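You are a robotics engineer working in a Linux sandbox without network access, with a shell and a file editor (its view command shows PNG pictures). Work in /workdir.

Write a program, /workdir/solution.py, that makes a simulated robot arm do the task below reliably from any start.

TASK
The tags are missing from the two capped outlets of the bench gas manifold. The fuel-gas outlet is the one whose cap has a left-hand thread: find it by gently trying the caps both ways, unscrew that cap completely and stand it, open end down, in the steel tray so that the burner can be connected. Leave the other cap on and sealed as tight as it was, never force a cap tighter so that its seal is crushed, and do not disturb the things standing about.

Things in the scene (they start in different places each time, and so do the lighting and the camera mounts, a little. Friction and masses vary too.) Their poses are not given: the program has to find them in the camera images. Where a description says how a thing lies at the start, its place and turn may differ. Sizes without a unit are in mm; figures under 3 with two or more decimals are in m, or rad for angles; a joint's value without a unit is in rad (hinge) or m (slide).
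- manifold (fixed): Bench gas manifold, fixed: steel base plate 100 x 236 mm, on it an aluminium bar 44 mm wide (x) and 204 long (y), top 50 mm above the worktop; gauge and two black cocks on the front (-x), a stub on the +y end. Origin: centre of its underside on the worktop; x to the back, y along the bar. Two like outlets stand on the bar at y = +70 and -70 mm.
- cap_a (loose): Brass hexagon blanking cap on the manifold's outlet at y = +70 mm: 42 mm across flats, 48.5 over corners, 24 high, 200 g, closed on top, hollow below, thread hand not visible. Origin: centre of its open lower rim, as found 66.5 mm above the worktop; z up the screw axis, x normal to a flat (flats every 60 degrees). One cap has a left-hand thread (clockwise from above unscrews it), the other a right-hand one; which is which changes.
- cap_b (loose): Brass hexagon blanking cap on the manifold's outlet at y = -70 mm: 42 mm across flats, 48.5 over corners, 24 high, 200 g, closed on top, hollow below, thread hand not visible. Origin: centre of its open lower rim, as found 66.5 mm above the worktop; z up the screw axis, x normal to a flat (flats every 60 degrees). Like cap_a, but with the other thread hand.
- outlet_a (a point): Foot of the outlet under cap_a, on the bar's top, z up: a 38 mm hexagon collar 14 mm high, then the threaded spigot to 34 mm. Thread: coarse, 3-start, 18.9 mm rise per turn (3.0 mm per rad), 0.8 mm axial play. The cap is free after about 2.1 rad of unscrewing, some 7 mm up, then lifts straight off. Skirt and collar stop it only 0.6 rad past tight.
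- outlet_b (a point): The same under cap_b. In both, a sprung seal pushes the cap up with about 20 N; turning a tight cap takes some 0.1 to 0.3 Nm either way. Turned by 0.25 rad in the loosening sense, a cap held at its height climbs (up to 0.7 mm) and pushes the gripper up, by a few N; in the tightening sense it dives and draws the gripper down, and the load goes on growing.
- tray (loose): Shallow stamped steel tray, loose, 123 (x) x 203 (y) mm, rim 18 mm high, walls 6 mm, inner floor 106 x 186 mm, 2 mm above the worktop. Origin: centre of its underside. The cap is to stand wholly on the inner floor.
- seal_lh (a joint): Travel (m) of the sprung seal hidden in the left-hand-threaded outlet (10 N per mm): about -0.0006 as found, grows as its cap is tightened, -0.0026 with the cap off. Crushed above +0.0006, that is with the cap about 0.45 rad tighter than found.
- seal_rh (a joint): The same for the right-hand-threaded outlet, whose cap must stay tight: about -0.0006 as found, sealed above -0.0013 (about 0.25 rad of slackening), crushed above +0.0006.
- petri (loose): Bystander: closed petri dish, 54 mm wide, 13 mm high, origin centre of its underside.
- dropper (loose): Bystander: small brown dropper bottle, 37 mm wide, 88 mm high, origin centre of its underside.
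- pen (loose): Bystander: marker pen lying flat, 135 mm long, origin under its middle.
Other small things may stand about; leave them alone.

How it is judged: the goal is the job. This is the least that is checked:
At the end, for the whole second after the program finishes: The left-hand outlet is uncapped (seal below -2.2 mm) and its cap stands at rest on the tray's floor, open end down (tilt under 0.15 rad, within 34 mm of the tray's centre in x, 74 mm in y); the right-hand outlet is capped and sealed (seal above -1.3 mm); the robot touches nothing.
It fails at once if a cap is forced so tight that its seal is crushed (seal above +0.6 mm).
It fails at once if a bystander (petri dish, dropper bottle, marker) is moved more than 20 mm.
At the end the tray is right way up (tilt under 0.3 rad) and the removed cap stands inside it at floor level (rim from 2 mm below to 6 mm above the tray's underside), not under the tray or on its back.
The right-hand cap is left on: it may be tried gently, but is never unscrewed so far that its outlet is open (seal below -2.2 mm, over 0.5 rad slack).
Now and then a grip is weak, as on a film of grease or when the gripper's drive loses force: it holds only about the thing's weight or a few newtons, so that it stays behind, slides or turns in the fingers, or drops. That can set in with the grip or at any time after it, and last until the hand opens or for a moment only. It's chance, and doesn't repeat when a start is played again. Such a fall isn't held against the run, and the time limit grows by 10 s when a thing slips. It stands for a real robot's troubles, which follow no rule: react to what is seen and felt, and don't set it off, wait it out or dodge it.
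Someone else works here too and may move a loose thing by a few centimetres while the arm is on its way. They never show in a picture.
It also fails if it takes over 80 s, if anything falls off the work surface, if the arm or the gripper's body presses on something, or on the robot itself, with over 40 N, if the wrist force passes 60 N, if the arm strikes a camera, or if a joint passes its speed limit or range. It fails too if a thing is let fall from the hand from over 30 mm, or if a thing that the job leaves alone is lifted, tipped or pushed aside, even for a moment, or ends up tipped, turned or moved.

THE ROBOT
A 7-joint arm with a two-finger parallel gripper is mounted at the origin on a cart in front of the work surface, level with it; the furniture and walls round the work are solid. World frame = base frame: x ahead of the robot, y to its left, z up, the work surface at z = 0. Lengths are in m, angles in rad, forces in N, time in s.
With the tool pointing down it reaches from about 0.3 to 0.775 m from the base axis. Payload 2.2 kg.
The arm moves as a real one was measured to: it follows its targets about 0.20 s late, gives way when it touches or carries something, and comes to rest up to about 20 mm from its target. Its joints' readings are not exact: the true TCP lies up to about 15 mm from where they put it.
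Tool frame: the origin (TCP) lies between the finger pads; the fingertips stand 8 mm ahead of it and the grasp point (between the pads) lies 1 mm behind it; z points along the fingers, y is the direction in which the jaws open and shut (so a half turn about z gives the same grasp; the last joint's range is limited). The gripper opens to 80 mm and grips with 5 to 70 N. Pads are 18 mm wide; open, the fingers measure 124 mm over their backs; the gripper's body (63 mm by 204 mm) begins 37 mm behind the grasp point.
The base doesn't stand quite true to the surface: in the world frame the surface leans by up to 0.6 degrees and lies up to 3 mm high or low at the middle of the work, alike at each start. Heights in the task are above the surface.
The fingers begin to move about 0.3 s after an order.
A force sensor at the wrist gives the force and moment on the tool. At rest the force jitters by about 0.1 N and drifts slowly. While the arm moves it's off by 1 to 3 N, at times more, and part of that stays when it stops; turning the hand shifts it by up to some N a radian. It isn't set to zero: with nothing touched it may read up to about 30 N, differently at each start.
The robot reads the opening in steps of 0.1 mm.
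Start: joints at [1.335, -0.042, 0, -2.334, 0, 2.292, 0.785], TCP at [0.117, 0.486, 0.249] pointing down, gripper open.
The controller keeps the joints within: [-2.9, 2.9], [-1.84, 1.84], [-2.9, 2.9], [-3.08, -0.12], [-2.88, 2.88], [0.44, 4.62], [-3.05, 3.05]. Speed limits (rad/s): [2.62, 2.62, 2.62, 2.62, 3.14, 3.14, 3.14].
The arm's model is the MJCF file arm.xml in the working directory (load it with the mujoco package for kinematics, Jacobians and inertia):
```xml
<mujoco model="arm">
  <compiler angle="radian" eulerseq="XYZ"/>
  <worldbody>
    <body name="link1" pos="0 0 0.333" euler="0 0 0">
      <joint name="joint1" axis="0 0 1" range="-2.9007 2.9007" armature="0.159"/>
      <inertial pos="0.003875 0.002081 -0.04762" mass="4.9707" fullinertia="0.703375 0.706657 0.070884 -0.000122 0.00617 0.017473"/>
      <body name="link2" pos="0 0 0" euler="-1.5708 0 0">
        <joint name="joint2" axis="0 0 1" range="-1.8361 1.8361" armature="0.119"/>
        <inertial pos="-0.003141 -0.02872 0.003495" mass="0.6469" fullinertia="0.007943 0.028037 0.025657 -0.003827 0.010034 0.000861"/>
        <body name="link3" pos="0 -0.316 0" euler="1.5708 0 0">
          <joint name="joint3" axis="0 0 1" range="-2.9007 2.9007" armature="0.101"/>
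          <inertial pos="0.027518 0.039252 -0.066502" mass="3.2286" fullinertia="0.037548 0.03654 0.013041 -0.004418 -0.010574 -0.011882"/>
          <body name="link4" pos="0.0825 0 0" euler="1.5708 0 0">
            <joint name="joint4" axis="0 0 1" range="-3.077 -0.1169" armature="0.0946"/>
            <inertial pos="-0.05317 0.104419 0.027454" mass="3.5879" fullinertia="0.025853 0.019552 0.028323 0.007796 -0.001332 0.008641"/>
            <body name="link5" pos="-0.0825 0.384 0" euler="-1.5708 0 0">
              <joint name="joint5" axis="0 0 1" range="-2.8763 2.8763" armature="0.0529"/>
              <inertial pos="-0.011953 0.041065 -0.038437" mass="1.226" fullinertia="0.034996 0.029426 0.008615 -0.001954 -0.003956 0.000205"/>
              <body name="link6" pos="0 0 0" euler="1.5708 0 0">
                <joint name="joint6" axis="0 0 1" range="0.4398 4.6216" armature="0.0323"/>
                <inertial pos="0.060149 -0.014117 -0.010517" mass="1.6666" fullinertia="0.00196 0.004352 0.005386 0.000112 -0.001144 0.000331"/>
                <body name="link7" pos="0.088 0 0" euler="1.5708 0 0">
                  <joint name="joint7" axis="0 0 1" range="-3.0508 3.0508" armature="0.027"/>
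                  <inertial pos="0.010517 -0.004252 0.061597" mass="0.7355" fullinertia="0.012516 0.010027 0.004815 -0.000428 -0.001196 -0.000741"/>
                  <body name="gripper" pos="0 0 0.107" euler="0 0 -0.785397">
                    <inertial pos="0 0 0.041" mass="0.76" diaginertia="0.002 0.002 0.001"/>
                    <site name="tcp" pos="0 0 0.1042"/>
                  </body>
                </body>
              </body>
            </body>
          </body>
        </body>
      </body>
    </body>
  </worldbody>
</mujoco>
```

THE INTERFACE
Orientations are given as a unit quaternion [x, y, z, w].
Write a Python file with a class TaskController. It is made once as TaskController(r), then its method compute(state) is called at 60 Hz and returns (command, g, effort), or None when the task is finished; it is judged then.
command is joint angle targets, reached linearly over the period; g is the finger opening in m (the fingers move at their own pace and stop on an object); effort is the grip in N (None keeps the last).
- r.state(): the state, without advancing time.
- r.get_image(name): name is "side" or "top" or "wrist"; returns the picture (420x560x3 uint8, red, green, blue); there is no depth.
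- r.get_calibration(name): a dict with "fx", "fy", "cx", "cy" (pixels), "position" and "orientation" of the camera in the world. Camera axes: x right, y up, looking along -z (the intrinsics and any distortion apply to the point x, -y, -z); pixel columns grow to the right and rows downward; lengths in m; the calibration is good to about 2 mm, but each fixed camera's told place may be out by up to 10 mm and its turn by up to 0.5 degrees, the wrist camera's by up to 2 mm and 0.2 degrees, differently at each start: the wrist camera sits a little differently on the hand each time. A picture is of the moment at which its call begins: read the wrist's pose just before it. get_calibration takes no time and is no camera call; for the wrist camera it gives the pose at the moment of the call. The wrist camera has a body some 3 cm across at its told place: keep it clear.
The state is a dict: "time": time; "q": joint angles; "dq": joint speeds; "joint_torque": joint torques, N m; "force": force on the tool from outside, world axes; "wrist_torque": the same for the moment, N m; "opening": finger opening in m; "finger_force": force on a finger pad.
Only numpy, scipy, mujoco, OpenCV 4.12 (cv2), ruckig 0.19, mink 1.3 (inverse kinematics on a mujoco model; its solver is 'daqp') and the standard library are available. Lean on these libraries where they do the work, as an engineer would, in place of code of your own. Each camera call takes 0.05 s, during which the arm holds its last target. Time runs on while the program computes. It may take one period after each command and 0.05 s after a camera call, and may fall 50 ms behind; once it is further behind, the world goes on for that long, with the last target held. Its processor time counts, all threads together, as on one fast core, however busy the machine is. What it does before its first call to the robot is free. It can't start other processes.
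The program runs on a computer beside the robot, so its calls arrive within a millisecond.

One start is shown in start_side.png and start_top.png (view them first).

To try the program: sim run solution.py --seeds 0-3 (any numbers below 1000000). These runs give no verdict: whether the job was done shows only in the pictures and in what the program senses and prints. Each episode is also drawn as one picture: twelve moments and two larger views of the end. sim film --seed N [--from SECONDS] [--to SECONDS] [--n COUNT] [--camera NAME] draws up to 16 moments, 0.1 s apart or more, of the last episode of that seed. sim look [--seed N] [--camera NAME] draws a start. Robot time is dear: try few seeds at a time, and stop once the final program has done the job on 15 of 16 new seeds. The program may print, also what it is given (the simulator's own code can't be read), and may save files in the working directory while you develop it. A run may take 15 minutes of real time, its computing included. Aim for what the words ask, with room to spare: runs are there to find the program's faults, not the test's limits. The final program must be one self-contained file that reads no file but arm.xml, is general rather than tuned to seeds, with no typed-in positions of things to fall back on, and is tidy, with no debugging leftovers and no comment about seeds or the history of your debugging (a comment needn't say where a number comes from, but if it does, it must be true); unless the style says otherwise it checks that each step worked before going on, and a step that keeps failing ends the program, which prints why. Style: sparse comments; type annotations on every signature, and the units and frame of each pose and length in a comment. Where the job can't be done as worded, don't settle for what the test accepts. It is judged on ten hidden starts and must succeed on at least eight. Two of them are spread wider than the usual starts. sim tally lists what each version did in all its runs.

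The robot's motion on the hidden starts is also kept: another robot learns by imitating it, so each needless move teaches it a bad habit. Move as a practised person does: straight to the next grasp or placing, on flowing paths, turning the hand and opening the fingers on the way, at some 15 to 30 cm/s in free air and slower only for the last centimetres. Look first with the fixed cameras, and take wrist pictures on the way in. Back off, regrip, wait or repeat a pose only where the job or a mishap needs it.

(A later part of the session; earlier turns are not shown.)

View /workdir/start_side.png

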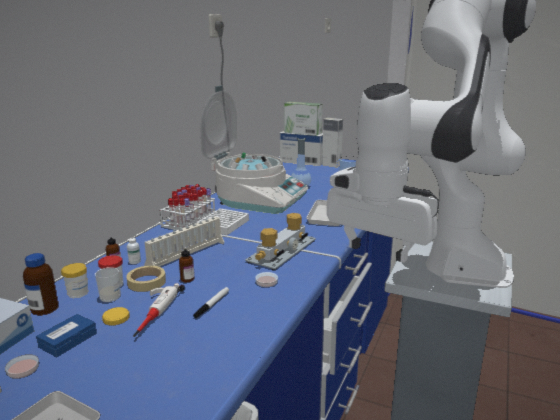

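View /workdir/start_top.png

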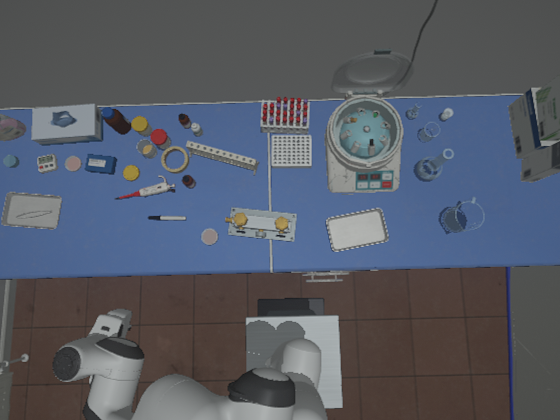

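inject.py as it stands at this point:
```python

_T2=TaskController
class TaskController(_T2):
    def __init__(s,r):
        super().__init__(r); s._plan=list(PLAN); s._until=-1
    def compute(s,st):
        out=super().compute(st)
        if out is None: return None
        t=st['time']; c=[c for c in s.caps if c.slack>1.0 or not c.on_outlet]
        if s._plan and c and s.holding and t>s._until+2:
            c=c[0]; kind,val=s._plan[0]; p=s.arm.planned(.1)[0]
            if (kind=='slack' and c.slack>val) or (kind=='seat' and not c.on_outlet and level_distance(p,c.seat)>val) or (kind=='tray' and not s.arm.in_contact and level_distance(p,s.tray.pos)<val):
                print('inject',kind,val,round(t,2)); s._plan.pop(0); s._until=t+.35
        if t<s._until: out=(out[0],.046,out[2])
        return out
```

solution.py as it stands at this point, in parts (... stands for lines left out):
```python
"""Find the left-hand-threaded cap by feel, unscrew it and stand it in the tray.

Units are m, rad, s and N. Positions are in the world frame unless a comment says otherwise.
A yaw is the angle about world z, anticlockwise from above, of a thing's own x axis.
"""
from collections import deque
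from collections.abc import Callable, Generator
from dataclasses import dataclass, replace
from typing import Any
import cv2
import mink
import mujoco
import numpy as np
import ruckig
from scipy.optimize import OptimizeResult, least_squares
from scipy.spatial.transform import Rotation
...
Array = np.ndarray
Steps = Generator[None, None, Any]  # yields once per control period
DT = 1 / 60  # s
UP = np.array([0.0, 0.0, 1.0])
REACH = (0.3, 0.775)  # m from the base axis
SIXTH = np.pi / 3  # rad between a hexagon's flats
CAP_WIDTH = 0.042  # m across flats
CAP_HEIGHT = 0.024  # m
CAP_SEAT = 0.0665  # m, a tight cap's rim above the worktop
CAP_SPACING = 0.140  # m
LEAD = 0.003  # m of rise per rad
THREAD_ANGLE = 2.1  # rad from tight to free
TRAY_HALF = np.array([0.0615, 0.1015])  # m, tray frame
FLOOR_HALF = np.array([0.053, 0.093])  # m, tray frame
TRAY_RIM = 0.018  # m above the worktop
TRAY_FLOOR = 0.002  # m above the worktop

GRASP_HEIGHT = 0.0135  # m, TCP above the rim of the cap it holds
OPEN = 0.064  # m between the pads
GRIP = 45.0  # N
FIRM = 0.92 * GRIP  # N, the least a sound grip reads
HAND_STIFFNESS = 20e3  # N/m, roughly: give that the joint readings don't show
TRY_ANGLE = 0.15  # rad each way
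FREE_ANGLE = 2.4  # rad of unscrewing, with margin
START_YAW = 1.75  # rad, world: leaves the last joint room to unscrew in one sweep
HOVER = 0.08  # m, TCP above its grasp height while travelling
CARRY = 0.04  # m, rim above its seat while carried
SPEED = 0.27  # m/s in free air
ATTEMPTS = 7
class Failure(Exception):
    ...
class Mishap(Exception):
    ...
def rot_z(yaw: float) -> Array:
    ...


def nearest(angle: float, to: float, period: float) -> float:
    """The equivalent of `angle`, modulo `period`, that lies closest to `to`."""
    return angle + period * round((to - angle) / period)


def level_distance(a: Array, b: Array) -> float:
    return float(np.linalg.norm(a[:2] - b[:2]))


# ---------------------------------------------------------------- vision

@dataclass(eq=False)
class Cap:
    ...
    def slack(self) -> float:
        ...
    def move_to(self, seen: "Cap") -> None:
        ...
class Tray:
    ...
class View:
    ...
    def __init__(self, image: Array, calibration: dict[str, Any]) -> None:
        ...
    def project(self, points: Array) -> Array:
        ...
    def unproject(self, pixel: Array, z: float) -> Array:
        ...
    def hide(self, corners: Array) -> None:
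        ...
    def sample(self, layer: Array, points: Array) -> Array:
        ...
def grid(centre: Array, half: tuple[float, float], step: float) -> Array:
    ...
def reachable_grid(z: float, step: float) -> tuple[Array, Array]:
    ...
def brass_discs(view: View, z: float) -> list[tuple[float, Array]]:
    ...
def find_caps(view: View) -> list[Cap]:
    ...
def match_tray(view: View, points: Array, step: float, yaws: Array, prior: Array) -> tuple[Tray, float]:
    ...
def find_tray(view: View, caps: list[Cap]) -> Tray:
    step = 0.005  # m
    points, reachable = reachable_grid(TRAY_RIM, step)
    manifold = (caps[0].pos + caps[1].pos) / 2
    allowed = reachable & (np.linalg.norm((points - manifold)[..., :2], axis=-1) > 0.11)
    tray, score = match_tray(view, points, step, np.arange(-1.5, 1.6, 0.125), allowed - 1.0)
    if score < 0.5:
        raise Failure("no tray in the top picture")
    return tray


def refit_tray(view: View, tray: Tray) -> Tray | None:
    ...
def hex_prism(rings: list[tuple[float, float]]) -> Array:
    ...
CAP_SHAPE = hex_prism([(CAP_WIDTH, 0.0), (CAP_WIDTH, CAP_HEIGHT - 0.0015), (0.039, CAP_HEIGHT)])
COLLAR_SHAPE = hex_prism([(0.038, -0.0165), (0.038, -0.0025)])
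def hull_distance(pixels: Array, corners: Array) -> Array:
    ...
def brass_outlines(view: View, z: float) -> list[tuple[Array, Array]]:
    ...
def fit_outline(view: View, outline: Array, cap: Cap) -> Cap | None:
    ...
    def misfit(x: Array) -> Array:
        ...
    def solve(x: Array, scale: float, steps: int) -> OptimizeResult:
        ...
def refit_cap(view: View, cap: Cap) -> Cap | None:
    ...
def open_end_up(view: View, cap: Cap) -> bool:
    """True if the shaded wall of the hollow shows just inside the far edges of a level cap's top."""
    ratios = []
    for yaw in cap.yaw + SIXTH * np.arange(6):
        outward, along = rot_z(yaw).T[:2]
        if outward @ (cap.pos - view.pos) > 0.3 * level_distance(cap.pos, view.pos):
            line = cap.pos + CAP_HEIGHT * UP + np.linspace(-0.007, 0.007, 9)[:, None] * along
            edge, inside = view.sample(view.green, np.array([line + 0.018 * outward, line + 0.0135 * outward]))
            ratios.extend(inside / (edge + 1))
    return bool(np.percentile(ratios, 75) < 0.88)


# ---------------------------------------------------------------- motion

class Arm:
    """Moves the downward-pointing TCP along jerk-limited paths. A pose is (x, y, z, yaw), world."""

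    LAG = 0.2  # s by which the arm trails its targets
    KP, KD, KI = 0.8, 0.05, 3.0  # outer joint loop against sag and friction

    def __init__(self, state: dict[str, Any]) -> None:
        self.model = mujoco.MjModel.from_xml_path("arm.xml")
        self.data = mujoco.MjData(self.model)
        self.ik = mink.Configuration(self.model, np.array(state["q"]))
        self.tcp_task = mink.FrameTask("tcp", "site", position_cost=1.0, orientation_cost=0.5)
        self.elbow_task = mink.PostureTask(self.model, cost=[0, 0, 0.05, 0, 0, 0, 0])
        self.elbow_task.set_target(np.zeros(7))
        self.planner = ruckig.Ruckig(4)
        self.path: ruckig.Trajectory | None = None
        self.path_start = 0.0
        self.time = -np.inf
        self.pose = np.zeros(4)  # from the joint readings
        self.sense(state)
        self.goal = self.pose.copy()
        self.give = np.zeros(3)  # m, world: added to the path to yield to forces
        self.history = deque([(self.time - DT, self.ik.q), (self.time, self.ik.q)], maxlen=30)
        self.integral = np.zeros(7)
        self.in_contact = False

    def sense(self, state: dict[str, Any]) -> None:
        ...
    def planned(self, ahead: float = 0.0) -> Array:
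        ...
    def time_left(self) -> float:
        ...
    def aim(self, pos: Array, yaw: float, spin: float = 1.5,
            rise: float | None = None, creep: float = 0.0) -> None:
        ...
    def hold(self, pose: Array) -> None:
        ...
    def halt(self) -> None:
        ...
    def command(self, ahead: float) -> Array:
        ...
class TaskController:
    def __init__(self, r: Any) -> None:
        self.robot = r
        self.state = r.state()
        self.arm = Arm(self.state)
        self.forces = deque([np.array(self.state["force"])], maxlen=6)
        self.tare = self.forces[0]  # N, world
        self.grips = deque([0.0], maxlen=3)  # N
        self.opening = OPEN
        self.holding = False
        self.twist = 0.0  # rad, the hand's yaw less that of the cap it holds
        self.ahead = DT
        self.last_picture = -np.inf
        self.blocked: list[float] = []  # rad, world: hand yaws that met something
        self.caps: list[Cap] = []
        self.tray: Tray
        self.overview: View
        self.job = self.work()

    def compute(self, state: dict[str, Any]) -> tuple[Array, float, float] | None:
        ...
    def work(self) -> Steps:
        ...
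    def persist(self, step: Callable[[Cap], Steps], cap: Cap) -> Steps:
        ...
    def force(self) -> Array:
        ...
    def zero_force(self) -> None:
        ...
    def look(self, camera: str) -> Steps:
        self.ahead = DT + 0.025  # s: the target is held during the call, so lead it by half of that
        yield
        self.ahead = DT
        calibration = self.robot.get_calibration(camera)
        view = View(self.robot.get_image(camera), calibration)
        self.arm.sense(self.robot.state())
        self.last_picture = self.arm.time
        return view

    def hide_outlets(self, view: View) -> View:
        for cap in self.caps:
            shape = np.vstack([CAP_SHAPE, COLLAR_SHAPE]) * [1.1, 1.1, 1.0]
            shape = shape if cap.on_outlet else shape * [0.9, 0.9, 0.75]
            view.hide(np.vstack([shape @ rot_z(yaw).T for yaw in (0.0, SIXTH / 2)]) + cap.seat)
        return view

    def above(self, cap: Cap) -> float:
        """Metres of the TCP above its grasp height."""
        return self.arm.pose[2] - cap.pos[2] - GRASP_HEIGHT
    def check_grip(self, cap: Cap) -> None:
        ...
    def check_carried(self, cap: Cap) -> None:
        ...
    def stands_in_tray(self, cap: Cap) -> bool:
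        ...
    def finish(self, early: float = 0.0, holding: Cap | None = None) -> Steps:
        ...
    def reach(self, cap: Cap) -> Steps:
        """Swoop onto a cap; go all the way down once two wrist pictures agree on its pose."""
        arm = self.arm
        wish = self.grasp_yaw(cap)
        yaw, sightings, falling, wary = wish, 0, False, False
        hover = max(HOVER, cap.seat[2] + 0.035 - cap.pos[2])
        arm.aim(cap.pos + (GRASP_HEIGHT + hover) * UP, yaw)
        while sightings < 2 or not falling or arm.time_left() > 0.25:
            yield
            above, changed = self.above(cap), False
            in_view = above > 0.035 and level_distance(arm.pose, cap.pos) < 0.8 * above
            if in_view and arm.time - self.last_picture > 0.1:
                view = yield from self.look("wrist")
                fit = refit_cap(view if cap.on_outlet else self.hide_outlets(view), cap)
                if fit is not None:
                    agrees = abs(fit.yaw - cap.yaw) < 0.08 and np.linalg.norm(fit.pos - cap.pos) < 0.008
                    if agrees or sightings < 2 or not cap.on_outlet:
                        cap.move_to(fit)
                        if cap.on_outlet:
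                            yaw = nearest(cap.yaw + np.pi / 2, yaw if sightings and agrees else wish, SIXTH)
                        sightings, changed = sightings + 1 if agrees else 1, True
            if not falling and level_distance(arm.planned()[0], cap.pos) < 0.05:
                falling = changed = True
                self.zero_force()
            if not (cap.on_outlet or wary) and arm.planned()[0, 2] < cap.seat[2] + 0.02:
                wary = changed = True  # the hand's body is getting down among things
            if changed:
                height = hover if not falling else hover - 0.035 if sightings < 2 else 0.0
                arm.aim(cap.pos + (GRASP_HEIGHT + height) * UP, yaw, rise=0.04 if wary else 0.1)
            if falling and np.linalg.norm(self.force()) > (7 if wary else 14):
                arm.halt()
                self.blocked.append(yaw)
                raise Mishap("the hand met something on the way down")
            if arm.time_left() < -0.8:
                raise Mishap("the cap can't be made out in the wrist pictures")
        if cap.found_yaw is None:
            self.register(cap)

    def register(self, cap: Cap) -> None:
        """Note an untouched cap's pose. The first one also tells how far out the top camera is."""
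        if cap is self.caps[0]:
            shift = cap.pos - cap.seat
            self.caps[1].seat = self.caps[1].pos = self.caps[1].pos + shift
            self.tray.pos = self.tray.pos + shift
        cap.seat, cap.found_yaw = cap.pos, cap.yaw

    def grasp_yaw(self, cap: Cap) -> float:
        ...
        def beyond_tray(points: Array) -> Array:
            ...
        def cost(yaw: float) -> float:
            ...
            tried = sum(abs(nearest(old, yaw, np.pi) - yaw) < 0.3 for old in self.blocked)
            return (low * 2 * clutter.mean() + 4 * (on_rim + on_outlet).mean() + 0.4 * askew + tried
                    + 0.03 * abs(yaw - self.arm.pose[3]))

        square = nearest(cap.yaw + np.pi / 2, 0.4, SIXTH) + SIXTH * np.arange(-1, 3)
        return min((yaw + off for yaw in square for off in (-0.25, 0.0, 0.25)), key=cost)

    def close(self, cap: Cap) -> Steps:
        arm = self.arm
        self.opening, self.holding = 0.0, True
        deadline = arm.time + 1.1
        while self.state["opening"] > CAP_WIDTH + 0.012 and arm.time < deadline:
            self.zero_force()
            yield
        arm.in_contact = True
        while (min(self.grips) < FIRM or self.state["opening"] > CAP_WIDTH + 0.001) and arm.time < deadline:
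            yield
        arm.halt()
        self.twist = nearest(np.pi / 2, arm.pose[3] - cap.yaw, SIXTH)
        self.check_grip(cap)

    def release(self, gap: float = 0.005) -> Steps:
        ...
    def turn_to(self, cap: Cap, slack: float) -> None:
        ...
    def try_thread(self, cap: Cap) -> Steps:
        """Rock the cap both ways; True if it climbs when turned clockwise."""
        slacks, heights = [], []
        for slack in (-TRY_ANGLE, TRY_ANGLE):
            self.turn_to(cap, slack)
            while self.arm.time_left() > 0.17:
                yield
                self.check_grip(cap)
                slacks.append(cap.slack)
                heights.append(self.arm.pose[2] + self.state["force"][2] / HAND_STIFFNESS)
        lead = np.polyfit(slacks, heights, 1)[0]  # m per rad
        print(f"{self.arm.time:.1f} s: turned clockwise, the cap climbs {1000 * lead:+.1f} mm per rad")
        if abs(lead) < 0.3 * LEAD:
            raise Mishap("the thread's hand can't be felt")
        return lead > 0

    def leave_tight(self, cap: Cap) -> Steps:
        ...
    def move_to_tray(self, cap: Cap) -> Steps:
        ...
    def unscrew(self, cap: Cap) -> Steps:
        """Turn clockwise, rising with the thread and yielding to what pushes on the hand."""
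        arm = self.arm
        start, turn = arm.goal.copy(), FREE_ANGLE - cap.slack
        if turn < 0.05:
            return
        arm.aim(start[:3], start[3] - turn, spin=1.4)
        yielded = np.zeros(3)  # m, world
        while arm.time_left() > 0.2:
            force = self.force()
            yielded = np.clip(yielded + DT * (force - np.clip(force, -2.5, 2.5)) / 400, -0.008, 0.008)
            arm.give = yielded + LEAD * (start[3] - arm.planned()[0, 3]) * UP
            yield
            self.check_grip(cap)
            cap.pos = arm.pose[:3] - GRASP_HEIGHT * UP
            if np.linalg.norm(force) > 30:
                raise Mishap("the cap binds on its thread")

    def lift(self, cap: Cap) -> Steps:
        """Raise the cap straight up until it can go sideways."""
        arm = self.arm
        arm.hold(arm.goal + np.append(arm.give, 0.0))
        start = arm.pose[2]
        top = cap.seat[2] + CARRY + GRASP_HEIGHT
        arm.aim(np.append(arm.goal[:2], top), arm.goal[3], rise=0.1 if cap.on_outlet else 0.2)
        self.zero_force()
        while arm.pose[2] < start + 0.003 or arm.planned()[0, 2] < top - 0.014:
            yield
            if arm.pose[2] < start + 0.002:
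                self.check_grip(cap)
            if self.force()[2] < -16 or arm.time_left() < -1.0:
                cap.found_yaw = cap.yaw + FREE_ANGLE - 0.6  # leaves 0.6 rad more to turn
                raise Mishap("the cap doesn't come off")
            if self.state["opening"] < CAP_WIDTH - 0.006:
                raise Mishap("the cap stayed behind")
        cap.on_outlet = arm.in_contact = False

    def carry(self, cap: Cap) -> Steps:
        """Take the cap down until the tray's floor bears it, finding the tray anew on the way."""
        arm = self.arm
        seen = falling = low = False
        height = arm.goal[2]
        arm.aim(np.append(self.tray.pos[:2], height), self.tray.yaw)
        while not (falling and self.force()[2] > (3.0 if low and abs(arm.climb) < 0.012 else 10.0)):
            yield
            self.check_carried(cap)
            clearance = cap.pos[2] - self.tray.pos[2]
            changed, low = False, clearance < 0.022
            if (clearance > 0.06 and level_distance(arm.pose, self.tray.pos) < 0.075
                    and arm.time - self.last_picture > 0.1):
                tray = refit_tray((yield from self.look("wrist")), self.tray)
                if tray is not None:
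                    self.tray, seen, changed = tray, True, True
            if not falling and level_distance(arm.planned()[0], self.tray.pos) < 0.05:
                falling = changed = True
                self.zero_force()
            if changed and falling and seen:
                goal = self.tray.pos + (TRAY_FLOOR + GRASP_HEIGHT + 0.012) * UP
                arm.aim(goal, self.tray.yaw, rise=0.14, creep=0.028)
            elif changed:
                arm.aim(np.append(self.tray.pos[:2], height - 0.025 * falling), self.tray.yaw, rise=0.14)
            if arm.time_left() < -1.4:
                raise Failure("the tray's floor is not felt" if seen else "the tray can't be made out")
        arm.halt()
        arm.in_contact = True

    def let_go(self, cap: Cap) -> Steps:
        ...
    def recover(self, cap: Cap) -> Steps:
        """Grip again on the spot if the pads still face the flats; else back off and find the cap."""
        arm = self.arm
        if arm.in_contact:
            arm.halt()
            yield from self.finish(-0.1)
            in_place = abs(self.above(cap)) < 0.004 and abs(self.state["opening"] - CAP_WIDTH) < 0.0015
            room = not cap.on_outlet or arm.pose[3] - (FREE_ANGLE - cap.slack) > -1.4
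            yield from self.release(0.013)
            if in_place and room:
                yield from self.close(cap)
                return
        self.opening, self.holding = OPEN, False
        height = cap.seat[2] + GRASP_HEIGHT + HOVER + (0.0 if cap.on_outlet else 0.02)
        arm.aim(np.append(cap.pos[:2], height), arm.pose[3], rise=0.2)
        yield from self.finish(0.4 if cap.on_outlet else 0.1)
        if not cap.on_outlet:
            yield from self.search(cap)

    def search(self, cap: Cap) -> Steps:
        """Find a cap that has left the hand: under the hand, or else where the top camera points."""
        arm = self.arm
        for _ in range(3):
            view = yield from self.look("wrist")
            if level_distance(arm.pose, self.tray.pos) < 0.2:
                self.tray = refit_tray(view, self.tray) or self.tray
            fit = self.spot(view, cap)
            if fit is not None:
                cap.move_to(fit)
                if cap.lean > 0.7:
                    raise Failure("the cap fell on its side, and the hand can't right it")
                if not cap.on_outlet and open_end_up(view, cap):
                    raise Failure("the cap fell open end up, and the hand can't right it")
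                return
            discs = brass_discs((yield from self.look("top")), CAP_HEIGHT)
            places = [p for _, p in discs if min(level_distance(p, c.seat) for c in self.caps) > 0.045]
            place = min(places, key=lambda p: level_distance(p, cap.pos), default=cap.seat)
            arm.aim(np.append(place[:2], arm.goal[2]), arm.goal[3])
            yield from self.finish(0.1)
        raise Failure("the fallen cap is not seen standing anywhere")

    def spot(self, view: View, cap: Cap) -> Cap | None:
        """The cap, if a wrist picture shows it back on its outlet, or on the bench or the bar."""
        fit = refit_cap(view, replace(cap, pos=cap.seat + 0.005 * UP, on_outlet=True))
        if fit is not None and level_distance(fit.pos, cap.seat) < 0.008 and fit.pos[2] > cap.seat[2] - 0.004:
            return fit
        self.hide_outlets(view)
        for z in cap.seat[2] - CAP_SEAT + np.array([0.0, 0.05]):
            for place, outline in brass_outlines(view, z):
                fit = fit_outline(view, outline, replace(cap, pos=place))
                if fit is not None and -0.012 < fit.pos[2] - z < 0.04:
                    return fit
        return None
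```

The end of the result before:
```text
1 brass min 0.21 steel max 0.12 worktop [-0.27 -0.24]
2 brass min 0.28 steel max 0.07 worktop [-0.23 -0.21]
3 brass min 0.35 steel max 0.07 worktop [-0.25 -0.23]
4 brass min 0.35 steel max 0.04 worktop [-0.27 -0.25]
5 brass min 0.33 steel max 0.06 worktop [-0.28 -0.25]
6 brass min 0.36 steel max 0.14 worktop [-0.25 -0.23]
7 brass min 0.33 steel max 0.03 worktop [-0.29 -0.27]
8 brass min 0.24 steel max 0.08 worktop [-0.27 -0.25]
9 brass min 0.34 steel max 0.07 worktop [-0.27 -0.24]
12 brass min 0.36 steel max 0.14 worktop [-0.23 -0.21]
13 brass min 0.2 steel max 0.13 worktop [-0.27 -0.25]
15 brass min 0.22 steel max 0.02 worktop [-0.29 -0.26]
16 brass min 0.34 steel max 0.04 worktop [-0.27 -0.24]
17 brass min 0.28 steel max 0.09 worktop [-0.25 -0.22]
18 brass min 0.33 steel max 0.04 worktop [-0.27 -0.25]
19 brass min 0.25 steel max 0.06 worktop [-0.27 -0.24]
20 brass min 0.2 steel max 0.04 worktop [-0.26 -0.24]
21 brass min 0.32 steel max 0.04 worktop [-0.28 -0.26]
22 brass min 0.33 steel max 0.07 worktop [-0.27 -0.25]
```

```bash
cd /workdir; cat > t_w2.py <<'E'
from solution import *
import pickle
R=[]
for k,mode in [(6,1),(12,1),(13,1),(17,1),(13,0),(20,0),(15,0),(1,0)]:
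    L,P=pickle.load(open(f'data/e{k:03d}.pkl','rb')); best=None
    for p in P[1:]:
        if p[0]!='wrist': continue
        im=p[1].astype('f4'); w=(im[...,0]-im[...,2])/(im[...,0]+im[...,2]+10); v=View(*p[1:3]); K=np.ones((9,9))
        b=cv2.erode(v.brass,K)>0; s=cv2.erode((v.steel&(im[...,0]-im[...,1]<25)).astype('u1'),K)>0
        sc=np.percentile(w[s],97) if mode else -np.percentile(w[b],2) if b.sum()>500 else -9
        if best is None or sc>best[0]: best=(sc,p[1],v,w)
    _,im,v,w=best; m=np.dstack([v.brass*255,np.clip(w*800,0,255).astype('u1'),v.worktop.astype('u1')*255])
    R.append(cv2.resize(np.hstack([im,m]),None,fx=.8,fy=.8))
cv2.imwrite('pics/m.png',np.hstack([np.vstack(R[:4]),np.vstack(R[4:])])[...,::-1])
E
python t_w2.py
```

View /workdir/pics/m.png

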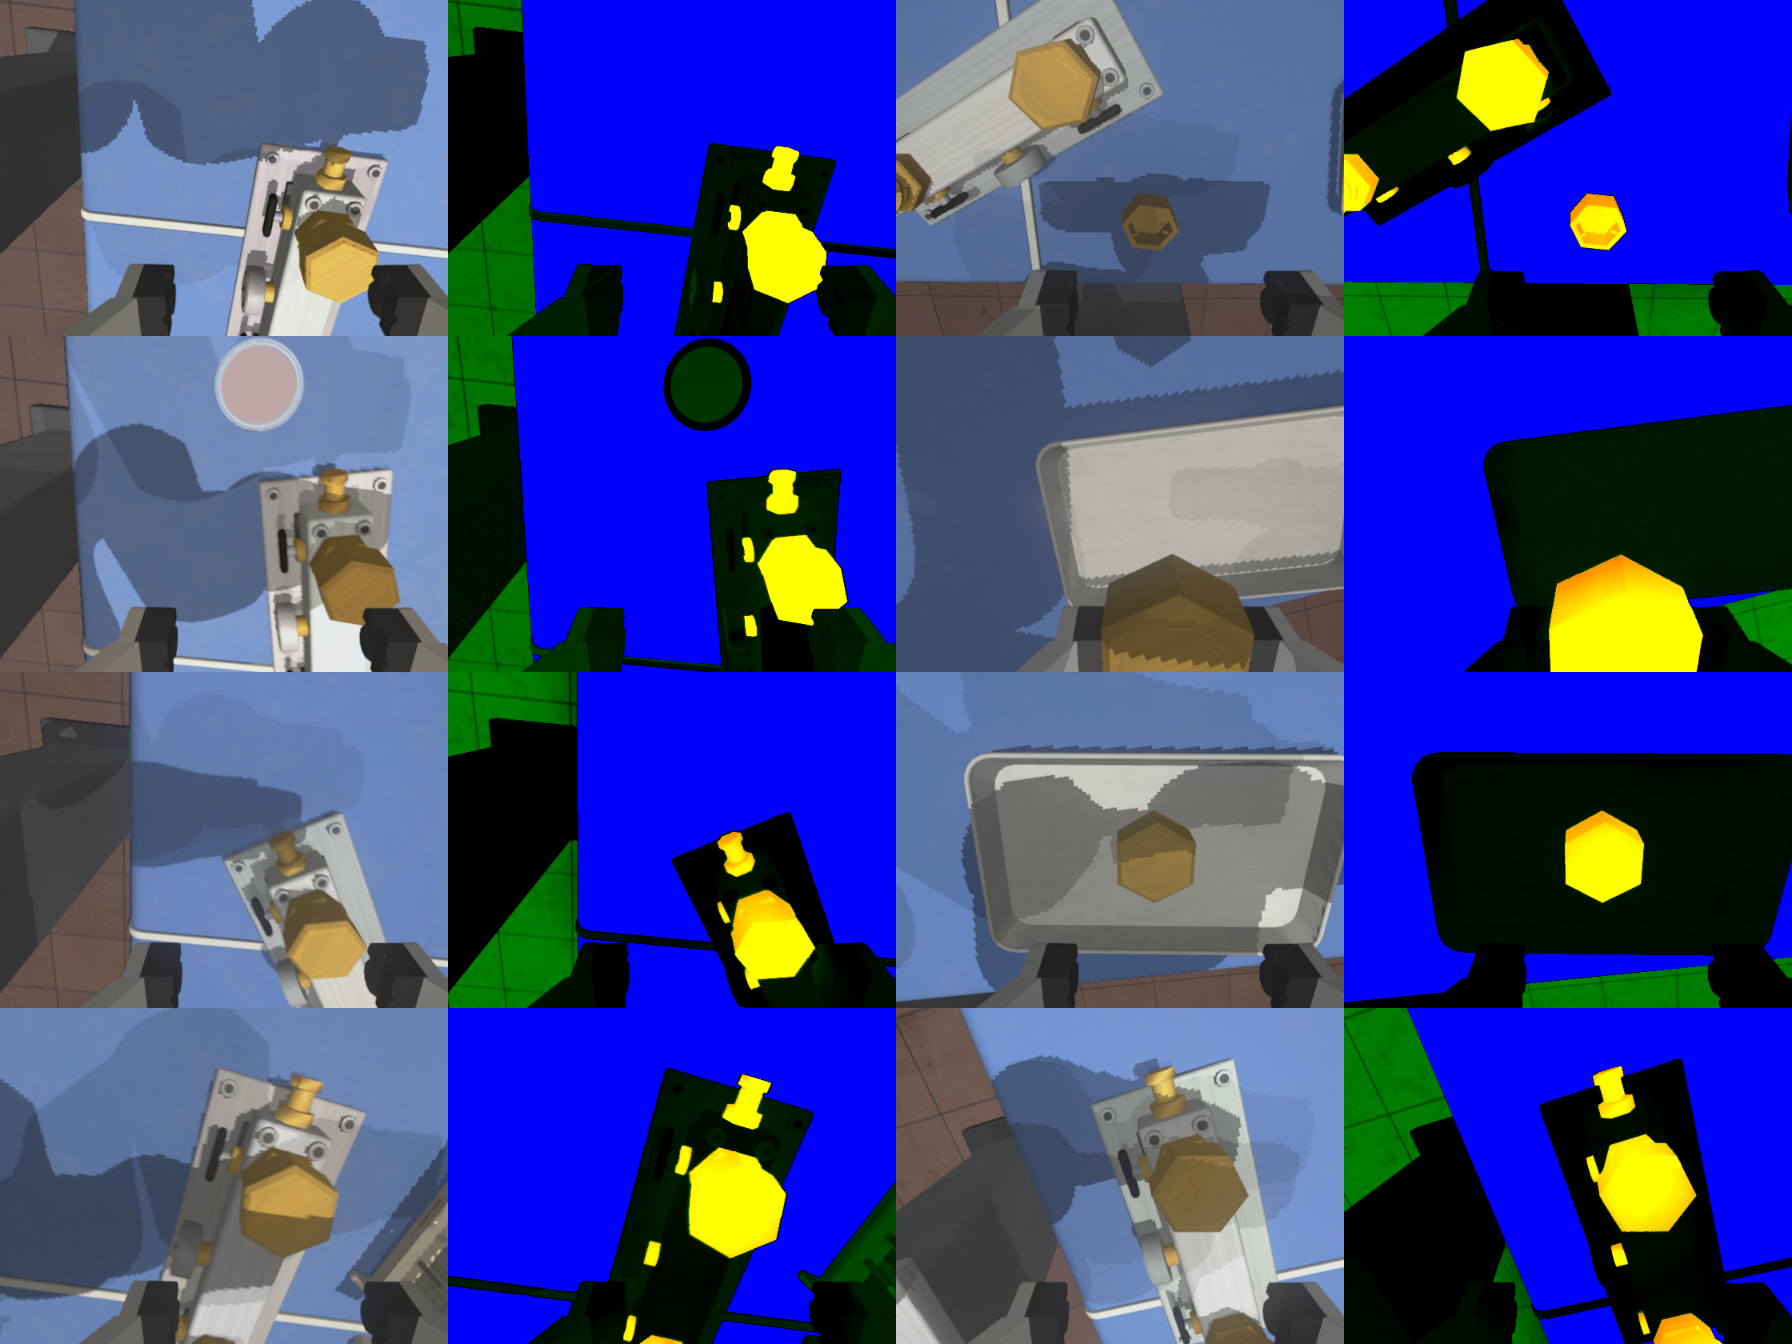

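```bash
cd /workdir; python - <<'E'
s=open('solution.py').read()
def rep(a,b,n=1):
    global s
    assert s.count(a)==n,(a,s.count(a))
    s=s.replace(a,b)
rep("Units are m, rad, s and N. Positions are in the world frame unless a comment says otherwise.","Every length is in m, angle in rad, time in s and force in N. Poses, heights and distances are in\nthe world frame unless a comment says otherwise.")
rep("abs(lead) < 0.3 * LEAD","abs(lead) < 0.25 * LEAD")
rep("and the hand can't right it","which this program can't right",2)
rep('''    def hide_outlets(self, view: View) -> View:
        for cap in self.caps:
            shape = np.vstack([CAP_SHAPE, COLLAR_SHAPE]) * [1.1, 1.1, 1.0]
''','''    def hide_outlets(self, view: View) -> View:
        """Blank out both outlets, capped or bare, so that neither passes for a fallen cap."""
        for cap in self.caps:
            shape = np.vstack([CAP_SHAPE, COLLAR_SHAPE]) * [1.1, 1.1, 1.0]  # m, from its seat
''')
rep("hover = max(HOVER, cap.seat[2] + 0.035 - cap.pos[2])","hover = max(HOVER, cap.seat[2] + 0.035 - cap.pos[2])  # m above the grasp")
rep("height = hover if not falling else hover - 0.035 if sightings < 2 else 0.0","height = 0.0 if falling and sightings >= 2 else hover - 0.035 * falling  # m above the grasp")
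rep("shift = cap.pos - cap.seat","shift = cap.pos - cap.seat  # m, world")
rep("        start, turn = arm.goal.copy(), FREE_ANGLE - cap.slack\n","        start = arm.goal.copy()  # m and rad, world\n        turn = FREE_ANGLE - cap.slack  # rad\n")
rep('''            force = self.force()
            yielded = np.clip(yielded + DT * (force - np.clip(force, -2.5, 2.5)) / 400, -0.008, 0.008)
''','''            force = self.force()
            drift = (force - np.clip(force, -2.5, 2.5)) / YIELD_DAMPING  # m/s, world
            yielded = np.clip(yielded + DT * drift, -0.008, 0.008)
''')
rep("TRY_ANGLE =","YIELD_DAMPING = 400.0  # N s/m\nTRY_ANGLE =")
rep('''        start = arm.pose[2]
        top = cap.seat[2] + CARRY + GRASP_HEIGHT
''','''        start, top = arm.pose[2], cap.seat[2] + CARRY + GRASP_HEIGHT  # m, world z of the TCP
''')
rep("        height = arm.goal[2]\n","        height = arm.goal[2]  # m, world z of the TCP\n")
rep("clearance = cap.pos[2] - self.tray.pos[2]","clearance = cap.pos[2] - self.tray.pos[2]  # m above the worktop")
rep("(TRAY_FLOOR + GRASP_HEIGHT + 0.012) * UP","(TRAY_FLOOR + GRASP_HEIGHT + 0.012) * UP  # m, world")
rep("(0.0 if cap.on_outlet else 0.02)","(0.0 if cap.on_outlet else 0.02)  # m, world z")
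rep("np.array([0.0, 0.05]):","np.array([0.0, 0.05]):  # m, world z: worktop, bar")
rep("        slacks, heights = [], []\n","        slacks, heights = [], []  # rad; m, world z\n")
rep("        self.ahead = DT\n        self.last_picture = -np.inf\n        self.blocked","        self.ahead = DT  # s\n        self.last_picture = -np.inf  # s\n        self.blocked")
rep("self.opening = OPEN\n        self.holding","self.opening = OPEN  # m\n        self.holding")
rep("self.pose = np.zeros(4)  # from the joint readings","self.pose = np.zeros(4)  # m and rad, world, from the joint readings")
rep("        self.goal = self.pose.copy()\n","        self.goal = self.pose.copy()  # m and rad, world\n")
rep("def level_distance(a: Array, b: Array) -> float:\n",'def level_distance(a: Array, b: Array) -> float:\n    """Metres between two world points, seen from above."""\n')
rep('''    def close(self, cap: Cap) -> Steps:
''','''    def close(self, cap: Cap) -> Steps:
        """Grip the cap, letting it draw the hand onto its axis."""
''')
rep("manifold = (caps[0].pos + caps[1].pos) / 2","manifold = (caps[0].pos + caps[1].pos) / 2  # m, world")
rep("A pose is (x, y, z, yaw), world.","A pose is (x, y, z, yaw), m and rad, world.")
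rep('''"""Moves the downward-pointing TCP along jerk-limited paths. A pose''','''"""Leads the downward TCP along jerk-limited paths. A pose''')
open('solution.py','w').write(s)
E
awk 'length>112' solution.py; sed -n '1,/the job$/p' solution.py
mk(){ (cat solution.py devtail.py; echo "PLAN=$1"; cat inject.py) > $2; }
sed -i "s/(kind=='slack' and c.slack>val)/(kind=='slack' and c.slack>val and s.arm.time_left()<.3)/" inject.py
mk "[('slack',2.3),('tray',.25)]" inj1.py; sim run inj1.py --seeds 8,100
```

```text
"""Find the left-hand-threaded cap by feel, unscrew it and stand it in the tray.

Every length is in m, angle in rad, time in s and force in N. Poses, heights and distances are in
the world frame unless a comment says otherwise.
A yaw is the angle about world z, anticlockwise from above, of a thing's own x axis.
"""
from collections import deque
from collections.abc import Callable, Generator
from dataclasses import dataclass, replace
from typing import Any

import cv2
import mink
import mujoco
import numpy as np
import ruckig
from scipy.optimize import OptimizeResult, least_squares
from scipy.spatial.transform import Rotation

cv2.setNumThreads(1)

Array = np.ndarray
Steps = Generator[None, None, Any]  # yields once per control period

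DT = 1 / 60  # s
UP = np.array([0.0, 0.0, 1.0])
REACH = (0.3, 0.775)  # m from the base axis
SIXTH = np.pi / 3  # rad between a hexagon's flats

CAP_WIDTH = 0.042  # m across flats
CAP_HEIGHT = 0.024  # m
CAP_SEAT = 0.0665  # m, a tight cap's rim above the worktop
CAP_SPACING = 0.140  # m
LEAD = 0.003  # m of rise per rad
THREAD_ANGLE = 2.1  # rad from tight to free
TRAY_HALF = np.array([0.0615, 0.1015])  # m, tray frame
FLOOR_HALF = np.array([0.053, 0.093])  # m, tray frame
TRAY_RIM = 0.018  # m above the worktop
TRAY_FLOOR = 0.002  # m above the worktop

GRASP_HEIGHT = 0.0135  # m, TCP above the rim of the cap it holds
OPEN = 0.064  # m between the pads
GRIP = 45.0  # N
FIRM = 0.92 * GRIP  # N, the least a sound grip reads
HAND_STIFFNESS = 20e3  # N/m, roughly: give that the joint readings don't show
YIELD_DAMPING = 400.0  # N s/m
TRY_ANGLE = 0.15  # rad each way
FREE_ANGLE = 2.4  # rad of unscrewing, with margin
START_YAW = 1.75  # rad, world: leaves the last joint room to unscrew in one sweep
HOVER = 0.08  # m, TCP above its grasp height while travelling
CARRY = 0.04  # m, rim above its seat while carried
SPEED = 0.27  # m/s in free air
ATTEMPTS = 7


class Failure(Exception):
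    """The job can't go on."""


class Mishap(Exception):
    """A step went wrong in a way that a new grasp may mend."""


def rot_z(yaw: float) -> Array:
    c, s = np.cos(yaw), np.sin(yaw)
    return np.array([[c, -s, 0.0], [s, c, 0.0], [0.0, 0.0, 1.0]])


def nearest(angle: float, to: float, period: float) -> float:
    """The equivalent of `angle`, modulo `period`, that lies closest to `to`."""
    return angle + period * round((to - angle) / period)


def level_distance(a: Array, b: Array) -> float:
    """Metres between two world points, seen from above."""
    return float(np.linalg.norm(a[:2] - b[:2]))


# ---------------------------------------------------------------- vision

@dataclass(eq=False)
class Cap:
    pos: Array  # m, world: centre of the rim
    seat: Array  # m, world: that centre when tight on its outlet
    bar_yaw: float  # rad, world: along the manifold
    on_outlet: bool = True
    yaw: float = 0.0  # rad, world, not wrapped: normal of one flat
    lean: float = 0.0  # rad from upright
    found_yaw: float | None = None  # rad, world: that normal before the cap was touched

    @property
    def slack(self) -> float:
        """Radians turned clockwise since it was found."""
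        return 0.0 if self.found_yaw is None else self.found_yaw - self.yaw

    def move_to(self, seen: "Cap") -> None:
        self.pos, self.yaw, self.lean, self.on_outlet = seen.pos, seen.yaw, seen.lean, seen.on_outlet


@dataclass
class Tray:
    pos: Array  # m, world: centre of the underside
    yaw: float  # rad, world


class View:
    """A picture and the camera that took it."""

    def __init__(self, image: Array, calibration: dict[str, Any]) -> None:
        self.pos = np.array(calibration["position"])  # m, world
        self.rot = Rotation.from_quat(calibration["orientation"]).as_matrix() * [1, -1, -1]
        self.focal = np.array([calibration["fx"], calibration["fy"]])
        self.centre = np.array([calibration["cx"], calibration["cy"]])
        red, green, blue = cv2.split(image.astype(np.float32))
        warmth = (red - blue) / (red + blue + 10)  # unchanged by shadow
        self.brass = ((warmth > 0.15) & (green - blue > 0.5 * (red - blue))).astype(np.uint8)
        self.worktop = warmth < -0.11
        self.green = green
        self.hidden = np.ones(green.shape, np.uint8)  # where an outline isn't the thing's own
        self.hidden[2:-2, 2:-2] = 0
        self.steel = (warmth < 0.15) & ~self.worktop & (green > 55)

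    def project(self, points: Array) -> Array:
        """World points (m) to pixels."""
        local = (points - self.pos) @ self.rot
        return local[..., :2] / np.maximum(local[..., 2:], 1e-3) * self.focal + self.centre

    def unproject(self, pixel: Array, z: float) -> Array:
        """The world point (m) at height z that a pixel shows."""
        ray = self.rot @ np.append((pixel - self.centre) / self.focal, 1.0)
        return self.pos + ray * (z - self.pos[2]) / ray[2]

    def hide(self, corners: Array) -> None:
        """Blank out the brass of a known convex thing, given by its corners (m, world)."""
        hull = cv2.convexHull(self.project(corners).astype(np.int32))
        cv2.fillConvexPoly(self.brass, hull, 0)
        cv2.polylines(self.hidden, [hull], True, 1, 7)

    def sample(self, layer: Array, points: Array) -> Array:
        """An image layer at a grid of world points (m); zero outside the picture."""
        pixels = self.project(points).astype(np.float32)
        return cv2.remap(layer.astype(np.float32), pixels, None, cv2.INTER_LINEAR)


def grid(centre: Array, half: tuple[float, float], step: float) -> Array:
    """A level grid of points (m) about a centre, indexed [x, y]."""
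    x, y = (np.arange(-round(h / step), round(h / step) + 1) * step for h in half)
    return centre + np.stack(np.meshgrid(x, y, [0.0], indexing="ij"), -1)[:, :, 0]


def reachable_grid(z: float, step: float) -> tuple[Array, Array]:
    """A grid (m, world) over the area ahead of the robot, and which points it can reach."""
    points = grid(np.array([0.5, 0.0, z]), (0.36, 0.8), step)
    radius = np.linalg.norm(points[..., :2], axis=-1)
    return points, (radius > REACH[0]) & (radius < REACH[1])


def brass_discs(view: View, z: float) -> list[tuple[float, Array]]:
    """Score and place (m, world) of the cap-sized brass patches at height z."""
    step = 0.003  # m
    points, reachable = reachable_grid(z, step)
    radius = np.linalg.norm(grid(np.zeros(3), (0.036, 0.036), step), axis=-1)
    disc, ring = radius < CAP_WIDTH / 2, (radius > 0.028) & (radius < 0.036)
    score = cv2.filter2D(view.sample(view.brass, points), -1, disc / disc.sum() - ring / ring.sum())
    peaks = (score == cv2.dilate(score, np.ones((11, 11)))) & (score > 0.5) & reachable
    return list(zip(score[peaks], points[peaks]))


def find_caps(view: View) -> list[Cap]:
    """Both caps in the top picture, the robot's left one first."""
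    discs = brass_discs(view, CAP_SEAT + CAP_HEIGHT)
    pairs = [(s + t - 20 * miss, a, b) for s, a in discs for t, b in discs
             if a[1] > b[1] and (miss := abs(level_distance(a, b) - CAP_SPACING)) < 0.012]
    if not pairs:
        raise Failure("no pair of brass caps in the top picture")
    _, a, b = max(pairs, key=lambda pair: pair[0])
    bar = np.arctan2(a[1] - b[1], a[0] - b[0])
    return [Cap(p - CAP_HEIGHT * UP, p - CAP_HEIGHT * UP, bar) for p in (a, b)]


def match_tray(view: View, points: Array, step: float, yaws: Array, prior: Array) -> tuple[Tray, float]:
    """The best tray outline on a grid (m, world) at rim height: steel inside, worktop around."""
    layer = view.sample(view.steel, points) - view.sample(view.worktop, points)
    local = grid(np.zeros(3), (0.13, 0.13), step)
    best = (-np.inf, points[0, 0], 0.0)
    for yaw in yaws:
        beyond = (np.abs(local @ rot_z(yaw))[..., :2] - TRAY_HALF).max(-1)
        inside, border = beyond < 0, (beyond > 0) & (beyond < 0.014)
        kernel = (inside / inside.sum() - border / border.sum()) / 2
        score = cv2.filter2D(layer, -1, kernel, borderType=cv2.BORDER_CONSTANT) + prior
        cell = np.unravel_index(score.argmax(), score.shape)
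        if score[cell] > best[0]:
            best = (score[cell], points[cell], yaw)
    return Tray(best[1] - TRAY_RIM * UP, best[2]), best[0]


def find_tray(view: View, caps: list[Cap]) -> Tray:
    step = 0.005  # m
    points, reachable = reachable_grid(TRAY_RIM, step)
    manifold = (caps[0].pos + caps[1].pos) / 2  # m, world
    allowed = reachable & (np.linalg.norm((points - manifold)[..., :2], axis=-1) > 0.11)
    tray, score = match_tray(view, points, step, np.arange(-1.5, 1.6, 0.125), allowed - 1.0)
    if score < 0.5:
        raise Failure("no tray in the top picture")
    return tray


def refit_tray(view: View, tray: Tray) -> Tray | None:
    """The tray in a wrist picture, near where it was last seen."""
    step = 0.004  # m
    points = grid(tray.pos + TRAY_RIM * UP, (0.18, 0.2), step)
    prior = -0.6 * np.linalg.norm((points - tray.pos)[..., :2], axis=-1)
    seen, score = match_tray(view, points, step, tray.yaw + np.linspace(-0.3, 0.3, 9), prior)
    return seen if score > 0.45 else None


def hex_prism(rings: list[tuple[float, float]]) -> Array:
    """Corners of a stack of hexagons, each (width across flats, height) in m."""
    angles = SIXTH * (np.arange(6) + 0.5)
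    unit = np.stack([np.cos(angles), np.sin(angles), np.zeros(6)], 1) / np.sqrt(3)
    return np.vstack([unit * width + z * UP for width, z in rings])


# m, from the centre of a tight cap's rim
CAP_SHAPE = hex_prism([(CAP_WIDTH, 0.0), (CAP_WIDTH, CAP_HEIGHT - 0.0015), (0.039, CAP_HEIGHT)])
COLLAR_SHAPE = hex_prism([(0.038, -0.0165), (0.038, -0.0025)])


def hull_distance(pixels: Array, corners: Array) -> Array:
    """How far pixels lie outside the convex hull of some corners."""
    hull = corners[cv2.convexHull(corners.astype(np.float32), returnPoints=False)[:, 0]]
    normals = (np.roll(hull, -1, 0) - hull)[:, ::-1] * [1, -1]
    normals /= np.linalg.norm(normals, axis=1, keepdims=True)
    return (pixels @ normals.T - (hull * normals).sum(1)).max(1)


def brass_outlines(view: View, z: float) -> list[tuple[Array, Array]]:
    """For each big brass patch: the place (m, world) of a cap with its rim at z, and the outline (pixels)."""
    mask = cv2.morphologyEx(view.brass, cv2.MORPH_OPEN, np.ones((5, 5)))
    patches = []
    for contour in cv2.findContours(mask, cv2.RETR_EXTERNAL, cv2.CHAIN_APPROX_NONE)[0]:
        m, outline = cv2.moments(contour), contour[:, 0]
        own = view.hidden[outline[:, 1], outline[:, 0]] == 0
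        if m["m00"] > 1800 and own.mean() > 0.7:
            middle = view.unproject(np.array([m["m10"], m["m01"]]) / m["m00"], z + 0.008)
            patches.append((middle - 0.008 * UP, outline[own][::max(own.sum() // 80, 1)].astype(float)))
    return patches


def fit_outline(view: View, outline: Array, cap: Cap) -> Cap | None:
    """The cap, posed so as to cast an outline, if it can. Off its outlet it may lean."""
    collar = COLLAR_SHAPE @ rot_z(cap.bar_yaw).T - LEAD * min(cap.slack, THREAD_ANGLE) * UP

    def misfit(x: Array) -> Array:
        corners = CAP_SHAPE @ rot_z(x[3]).T
        if len(x) > 4:
            corners = Rotation.from_rotvec([*x[4:], 0.0]).apply(corners)
        distance = hull_distance(outline, view.project(corners + x[:3]))
        if cap.on_outlet:
            distance = np.minimum(distance, hull_distance(outline, view.project(collar + x[:3])))
        return distance + 0.3  # the outline runs through the last pixels inside

    def solve(x: Array, scale: float, steps: int) -> OptimizeResult:
        return least_squares(misfit, x, loss="cauchy", f_scale=scale, max_nfev=steps,
                             x_scale=[1e-3, 1e-3, 1e-3, 0.05, 0.05, 0.05][:len(x)])

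    rough = min((solve(np.append(cap.pos, yaw), 3.0, 6) for yaw in SIXTH * np.arange(3) / 3),
                key=lambda fit: fit.cost)
    fit = solve(rough.x, 0.8, 10)
    if not cap.on_outlet and np.mean(np.abs(fit.fun) < 1.0) < 0.9:
        fit = solve(np.append(fit.x, [0.0, 0.0]), 1.0, 12)
    tolerance = 2.5 if cap.on_outlet and cap.slack > 0.5 else 1.3  # pixels: a slack cap rocks
    if np.mean(np.abs(fit.fun) < tolerance) < 0.62:
        return None
    return replace(cap, pos=fit.x[:3], yaw=nearest(fit.x[3], cap.yaw, SIXTH), lean=np.linalg.norm(fit.x[4:]))


def refit_cap(view: View, cap: Cap) -> Cap | None:
    """The cap as a wrist picture shows it, near where it was last seen."""
    patches = [(level_distance(place, cap.pos), place, outline)
               for place, outline in brass_outlines(view, cap.pos[2])]
    for distance, place, outline in sorted(patches, key=lambda patch: patch[0])[:2]:
        fit = fit_outline(view, outline, replace(cap, pos=place)) if distance < 0.05 else None
        if fit is not None and abs(fit.pos[2] - cap.pos[2]) < 0.025:
            return fit
    return None


def open_end_up(view: View, cap: Cap) -> bool:
    """True if the shaded wall of the hollow shows just inside the far edges of a level cap's top."""
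    ratios = []
    for yaw in cap.yaw + SIXTH * np.arange(6):
        outward, along = rot_z(yaw).T[:2]
        if outward @ (cap.pos - view.pos) > 0.3 * level_distance(cap.pos, view.pos):
            line = cap.pos + CAP_HEIGHT * UP + np.linspace(-0.007, 0.007, 9)[:, None] * along
            edge, inside = view.sample(view.green, np.array([line + 0.018 * outward, line + 0.0135 * outward]))
            ratios.extend(inside / (edge + 1))
    return bool(np.percentile(ratios, 75) < 0.88)


# ---------------------------------------------------------------- motion

class Arm:
    """Leads the downward TCP along jerk-limited paths. A pose is (x, y, z, yaw), m and rad, world."""

    LAG = 0.2  # s by which the arm trails its targets
    KP, KD, KI = 0.8, 0.05, 3.0  # outer joint loop against sag and friction

    def __init__(self, state: dict[str, Any]) -> None:
        self.model = mujoco.MjModel.from_xml_path("arm.xml")
        self.data = mujoco.MjData(self.model)
        self.ik = mink.Configuration(self.model, np.array(state["q"]))
        self.tcp_task = mink.FrameTask("tcp", "site", position_cost=1.0, orientation_cost=0.5)
        self.elbow_task = mink.PostureTask(self.model, cost=[0, 0, 0.05, 0, 0, 0, 0])
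        self.elbow_task.set_target(np.zeros(7))
        self.planner = ruckig.Ruckig(4)
        self.path: ruckig.Trajectory | None = None
        self.path_start = 0.0
        self.time = -np.inf
        self.pose = np.zeros(4)  # m and rad, world, from the joint readings
        self.sense(state)
        self.goal = self.pose.copy()  # m and rad, world
        self.give = np.zeros(3)  # m, world: added to the path to yield to forces
        self.history = deque([(self.time - DT, self.ik.q), (self.time, self.ik.q)], maxlen=30)
        self.integral = np.zeros(7)
        self.in_contact = False

    def sense(self, state: dict[str, Any]) -> None:
        self.q, self.dq = np.array(state["q"]), np.array(state["dq"])
        self.data.qpos[:] = self.q
        mujoco.mj_kinematics(self.model, self.data)
        rot = self.data.site("tcp").xmat.reshape(3, 3)
        yaw = nearest(np.arctan2(rot[1, 0], rot[0, 0]), self.pose[3], 2 * np.pi)
        pose = np.append(self.data.site("tcp").xpos, yaw)
        self.climb = (pose[2] - self.pose[2]) / max(state["time"] - self.time, DT)  # m/s, world z
        self.time, self.pose = state["time"], pose

    def planned(self, ahead: float = 0.0) -> Array:
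        """Pose, velocity and acceleration on the path, `ahead` seconds from now."""
        if self.path is None:
            return np.array([self.goal, np.zeros(4), np.zeros(4)])
        return np.array(self.path.at_time(self.time + ahead - self.path_start))

    def time_left(self) -> float:
        """Seconds until the arm, not its target, reaches the end of the path."""
        duration = self.path.duration if self.path is not None else 0.0
        return self.path_start + duration + self.LAG - self.time

    def aim(self, pos: Array, yaw: float, spin: float = 1.5,
            rise: float | None = None, creep: float = 0.0) -> None:
        """Bend the path towards a new goal (m and rad, world), turning at up to `spin` rad/s.

        The way is straight, unless a vertical speed `rise` (m/s) is given: then no axis waits for
        another. From the goal the path goes on downwards at `creep` m/s.
        """
        now = self.planned()
        self.goal = np.append(pos, yaw)
        way = np.abs(self.goal - now[0])[:3]
        share = np.maximum(way / (np.linalg.norm(way) + 1e-9), 0.3)
        request = ruckig.InputParameter(4)
        request.current_position, request.current_velocity, request.current_acceleration = now.tolist()
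        request.target_position = self.goal.tolist()
        request.target_velocity = [0.0, 0.0, -creep, 0.0]
        request.max_velocity = [*(SPEED * share), spin] if rise is None else [SPEED, SPEED, rise, spin]
        request.max_acceleration = [0.7, 0.7, 0.5, 4.0]
        request.max_jerk = [5.0, 5.0, 5.0, 30.0]
        request.synchronization = ruckig.Synchronization.Phase if rise is None else ruckig.Synchronization.No
        self.path, self.path_start = ruckig.Trajectory(4), self.time
        self.planner.calculate(request, self.path)

    def hold(self, pose: Array) -> None:
        """Drop the rest of the path and stay at a pose (m and rad, world)."""
        self.path, self.path_start = None, self.time - self.LAG
        self.goal, self.give = pose.copy(), np.zeros(3)

    def halt(self) -> None:
        self.hold(self.pose)
        self.history.clear()

    def command(self, ahead: float) -> Array:
        """Joint targets for the path `ahead` seconds from now."""
        pose = self.planned(ahead)[0]
        rot = mink.SO3.from_matrix(rot_z(pose[3]) * [1, -1, -1])
        self.tcp_task.set_target(mink.SE3.from_rotation_and_translation(rot, pose[:3] + self.give))
        for _ in range(2):
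            move = mink.solve_ik(self.ik, [self.tcp_task, self.elbow_task], 1.0, "daqp", 1e-6, limits=[])
            self.ik.integrate_inplace(move, 1.0)
        self.history.append((self.time + ahead, self.ik.q))
        times, joints = (np.array(column) for column in zip(*self.history))
        moments = self.time - self.LAG + np.array([-DT, 0.0, DT])
        before, due, after = np.array([np.interp(moments, times, joint) for joint in joints.T]).T
        error = due - self.q
        free = np.arange(7) >= (6 if self.in_contact else 0)  # in contact only the last joint integrates
        self.integral = np.clip(self.integral + self.KI * DT * error * free, -0.08, 0.08)
        damping = self.KD * ((after - before) / (2 * DT) - self.dq)
        targets = self.ik.q + self.KP * error + damping + self.integral
        return np.clip(targets, self.model.jnt_range[:, 0] + 0.03, self.model.jnt_range[:, 1] - 0.03)


# ---------------------------------------------------------------- the job
seed 8: ran (25.0 s, 0.13 s of it while the program computed)
  peaks (forces smoothed over 0.04 s; joint_speed as a share of its limit): {'wrist_N': 9.52, 'joint_speed': 0.45}; upsets: ['tray was moved 16 mm at 13.6 s']
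  printed:
    4.9 s: turned clockwise, the cap climbs +2.8 mm per rad
    inject slack 2.3 6.97
    7.3 s: the grip went weak
    inject tray 0.25 12.95
    13.8 s: the cap dropped
    Done: the left-hand cap stands in the tray.
    log 23 t 23.7 max cpu 0.057
seed 100: ran (43.3 s, 0.25 s of it while the program computed)
  peaks (forces smoothed over 0.04 s; joint_speed as a share of its limit): {'wrist_N': 13.12, 'joint_speed': 0.45}
  printed:
    5.2 s: turned clockwise, the cap climbs +2.2 mm per rad
    inject slack 2.3 7.18
    7.5 s: the grip went weak
    inject tray 0.25 13.4
    14.2 s: the cap dropped
    19.7 s: the cap slipped in the fingers
    24.4 s: the hand met something on the way down
    29.8 s: the cap slipped in the fingers
    35.9 s: the cap slipped in the fingers
    41.8 s: the cap slipped in the fingers
    Stopped: move_to_tray went wrong 7 times
    log 24 t 41.87 max cpu 0.066
seed 8 drawn, picture: /workdir/pics/film_46_8.png
seed 100 drawn, picture: /workdir/pics/film_46_100.png
2 run
```

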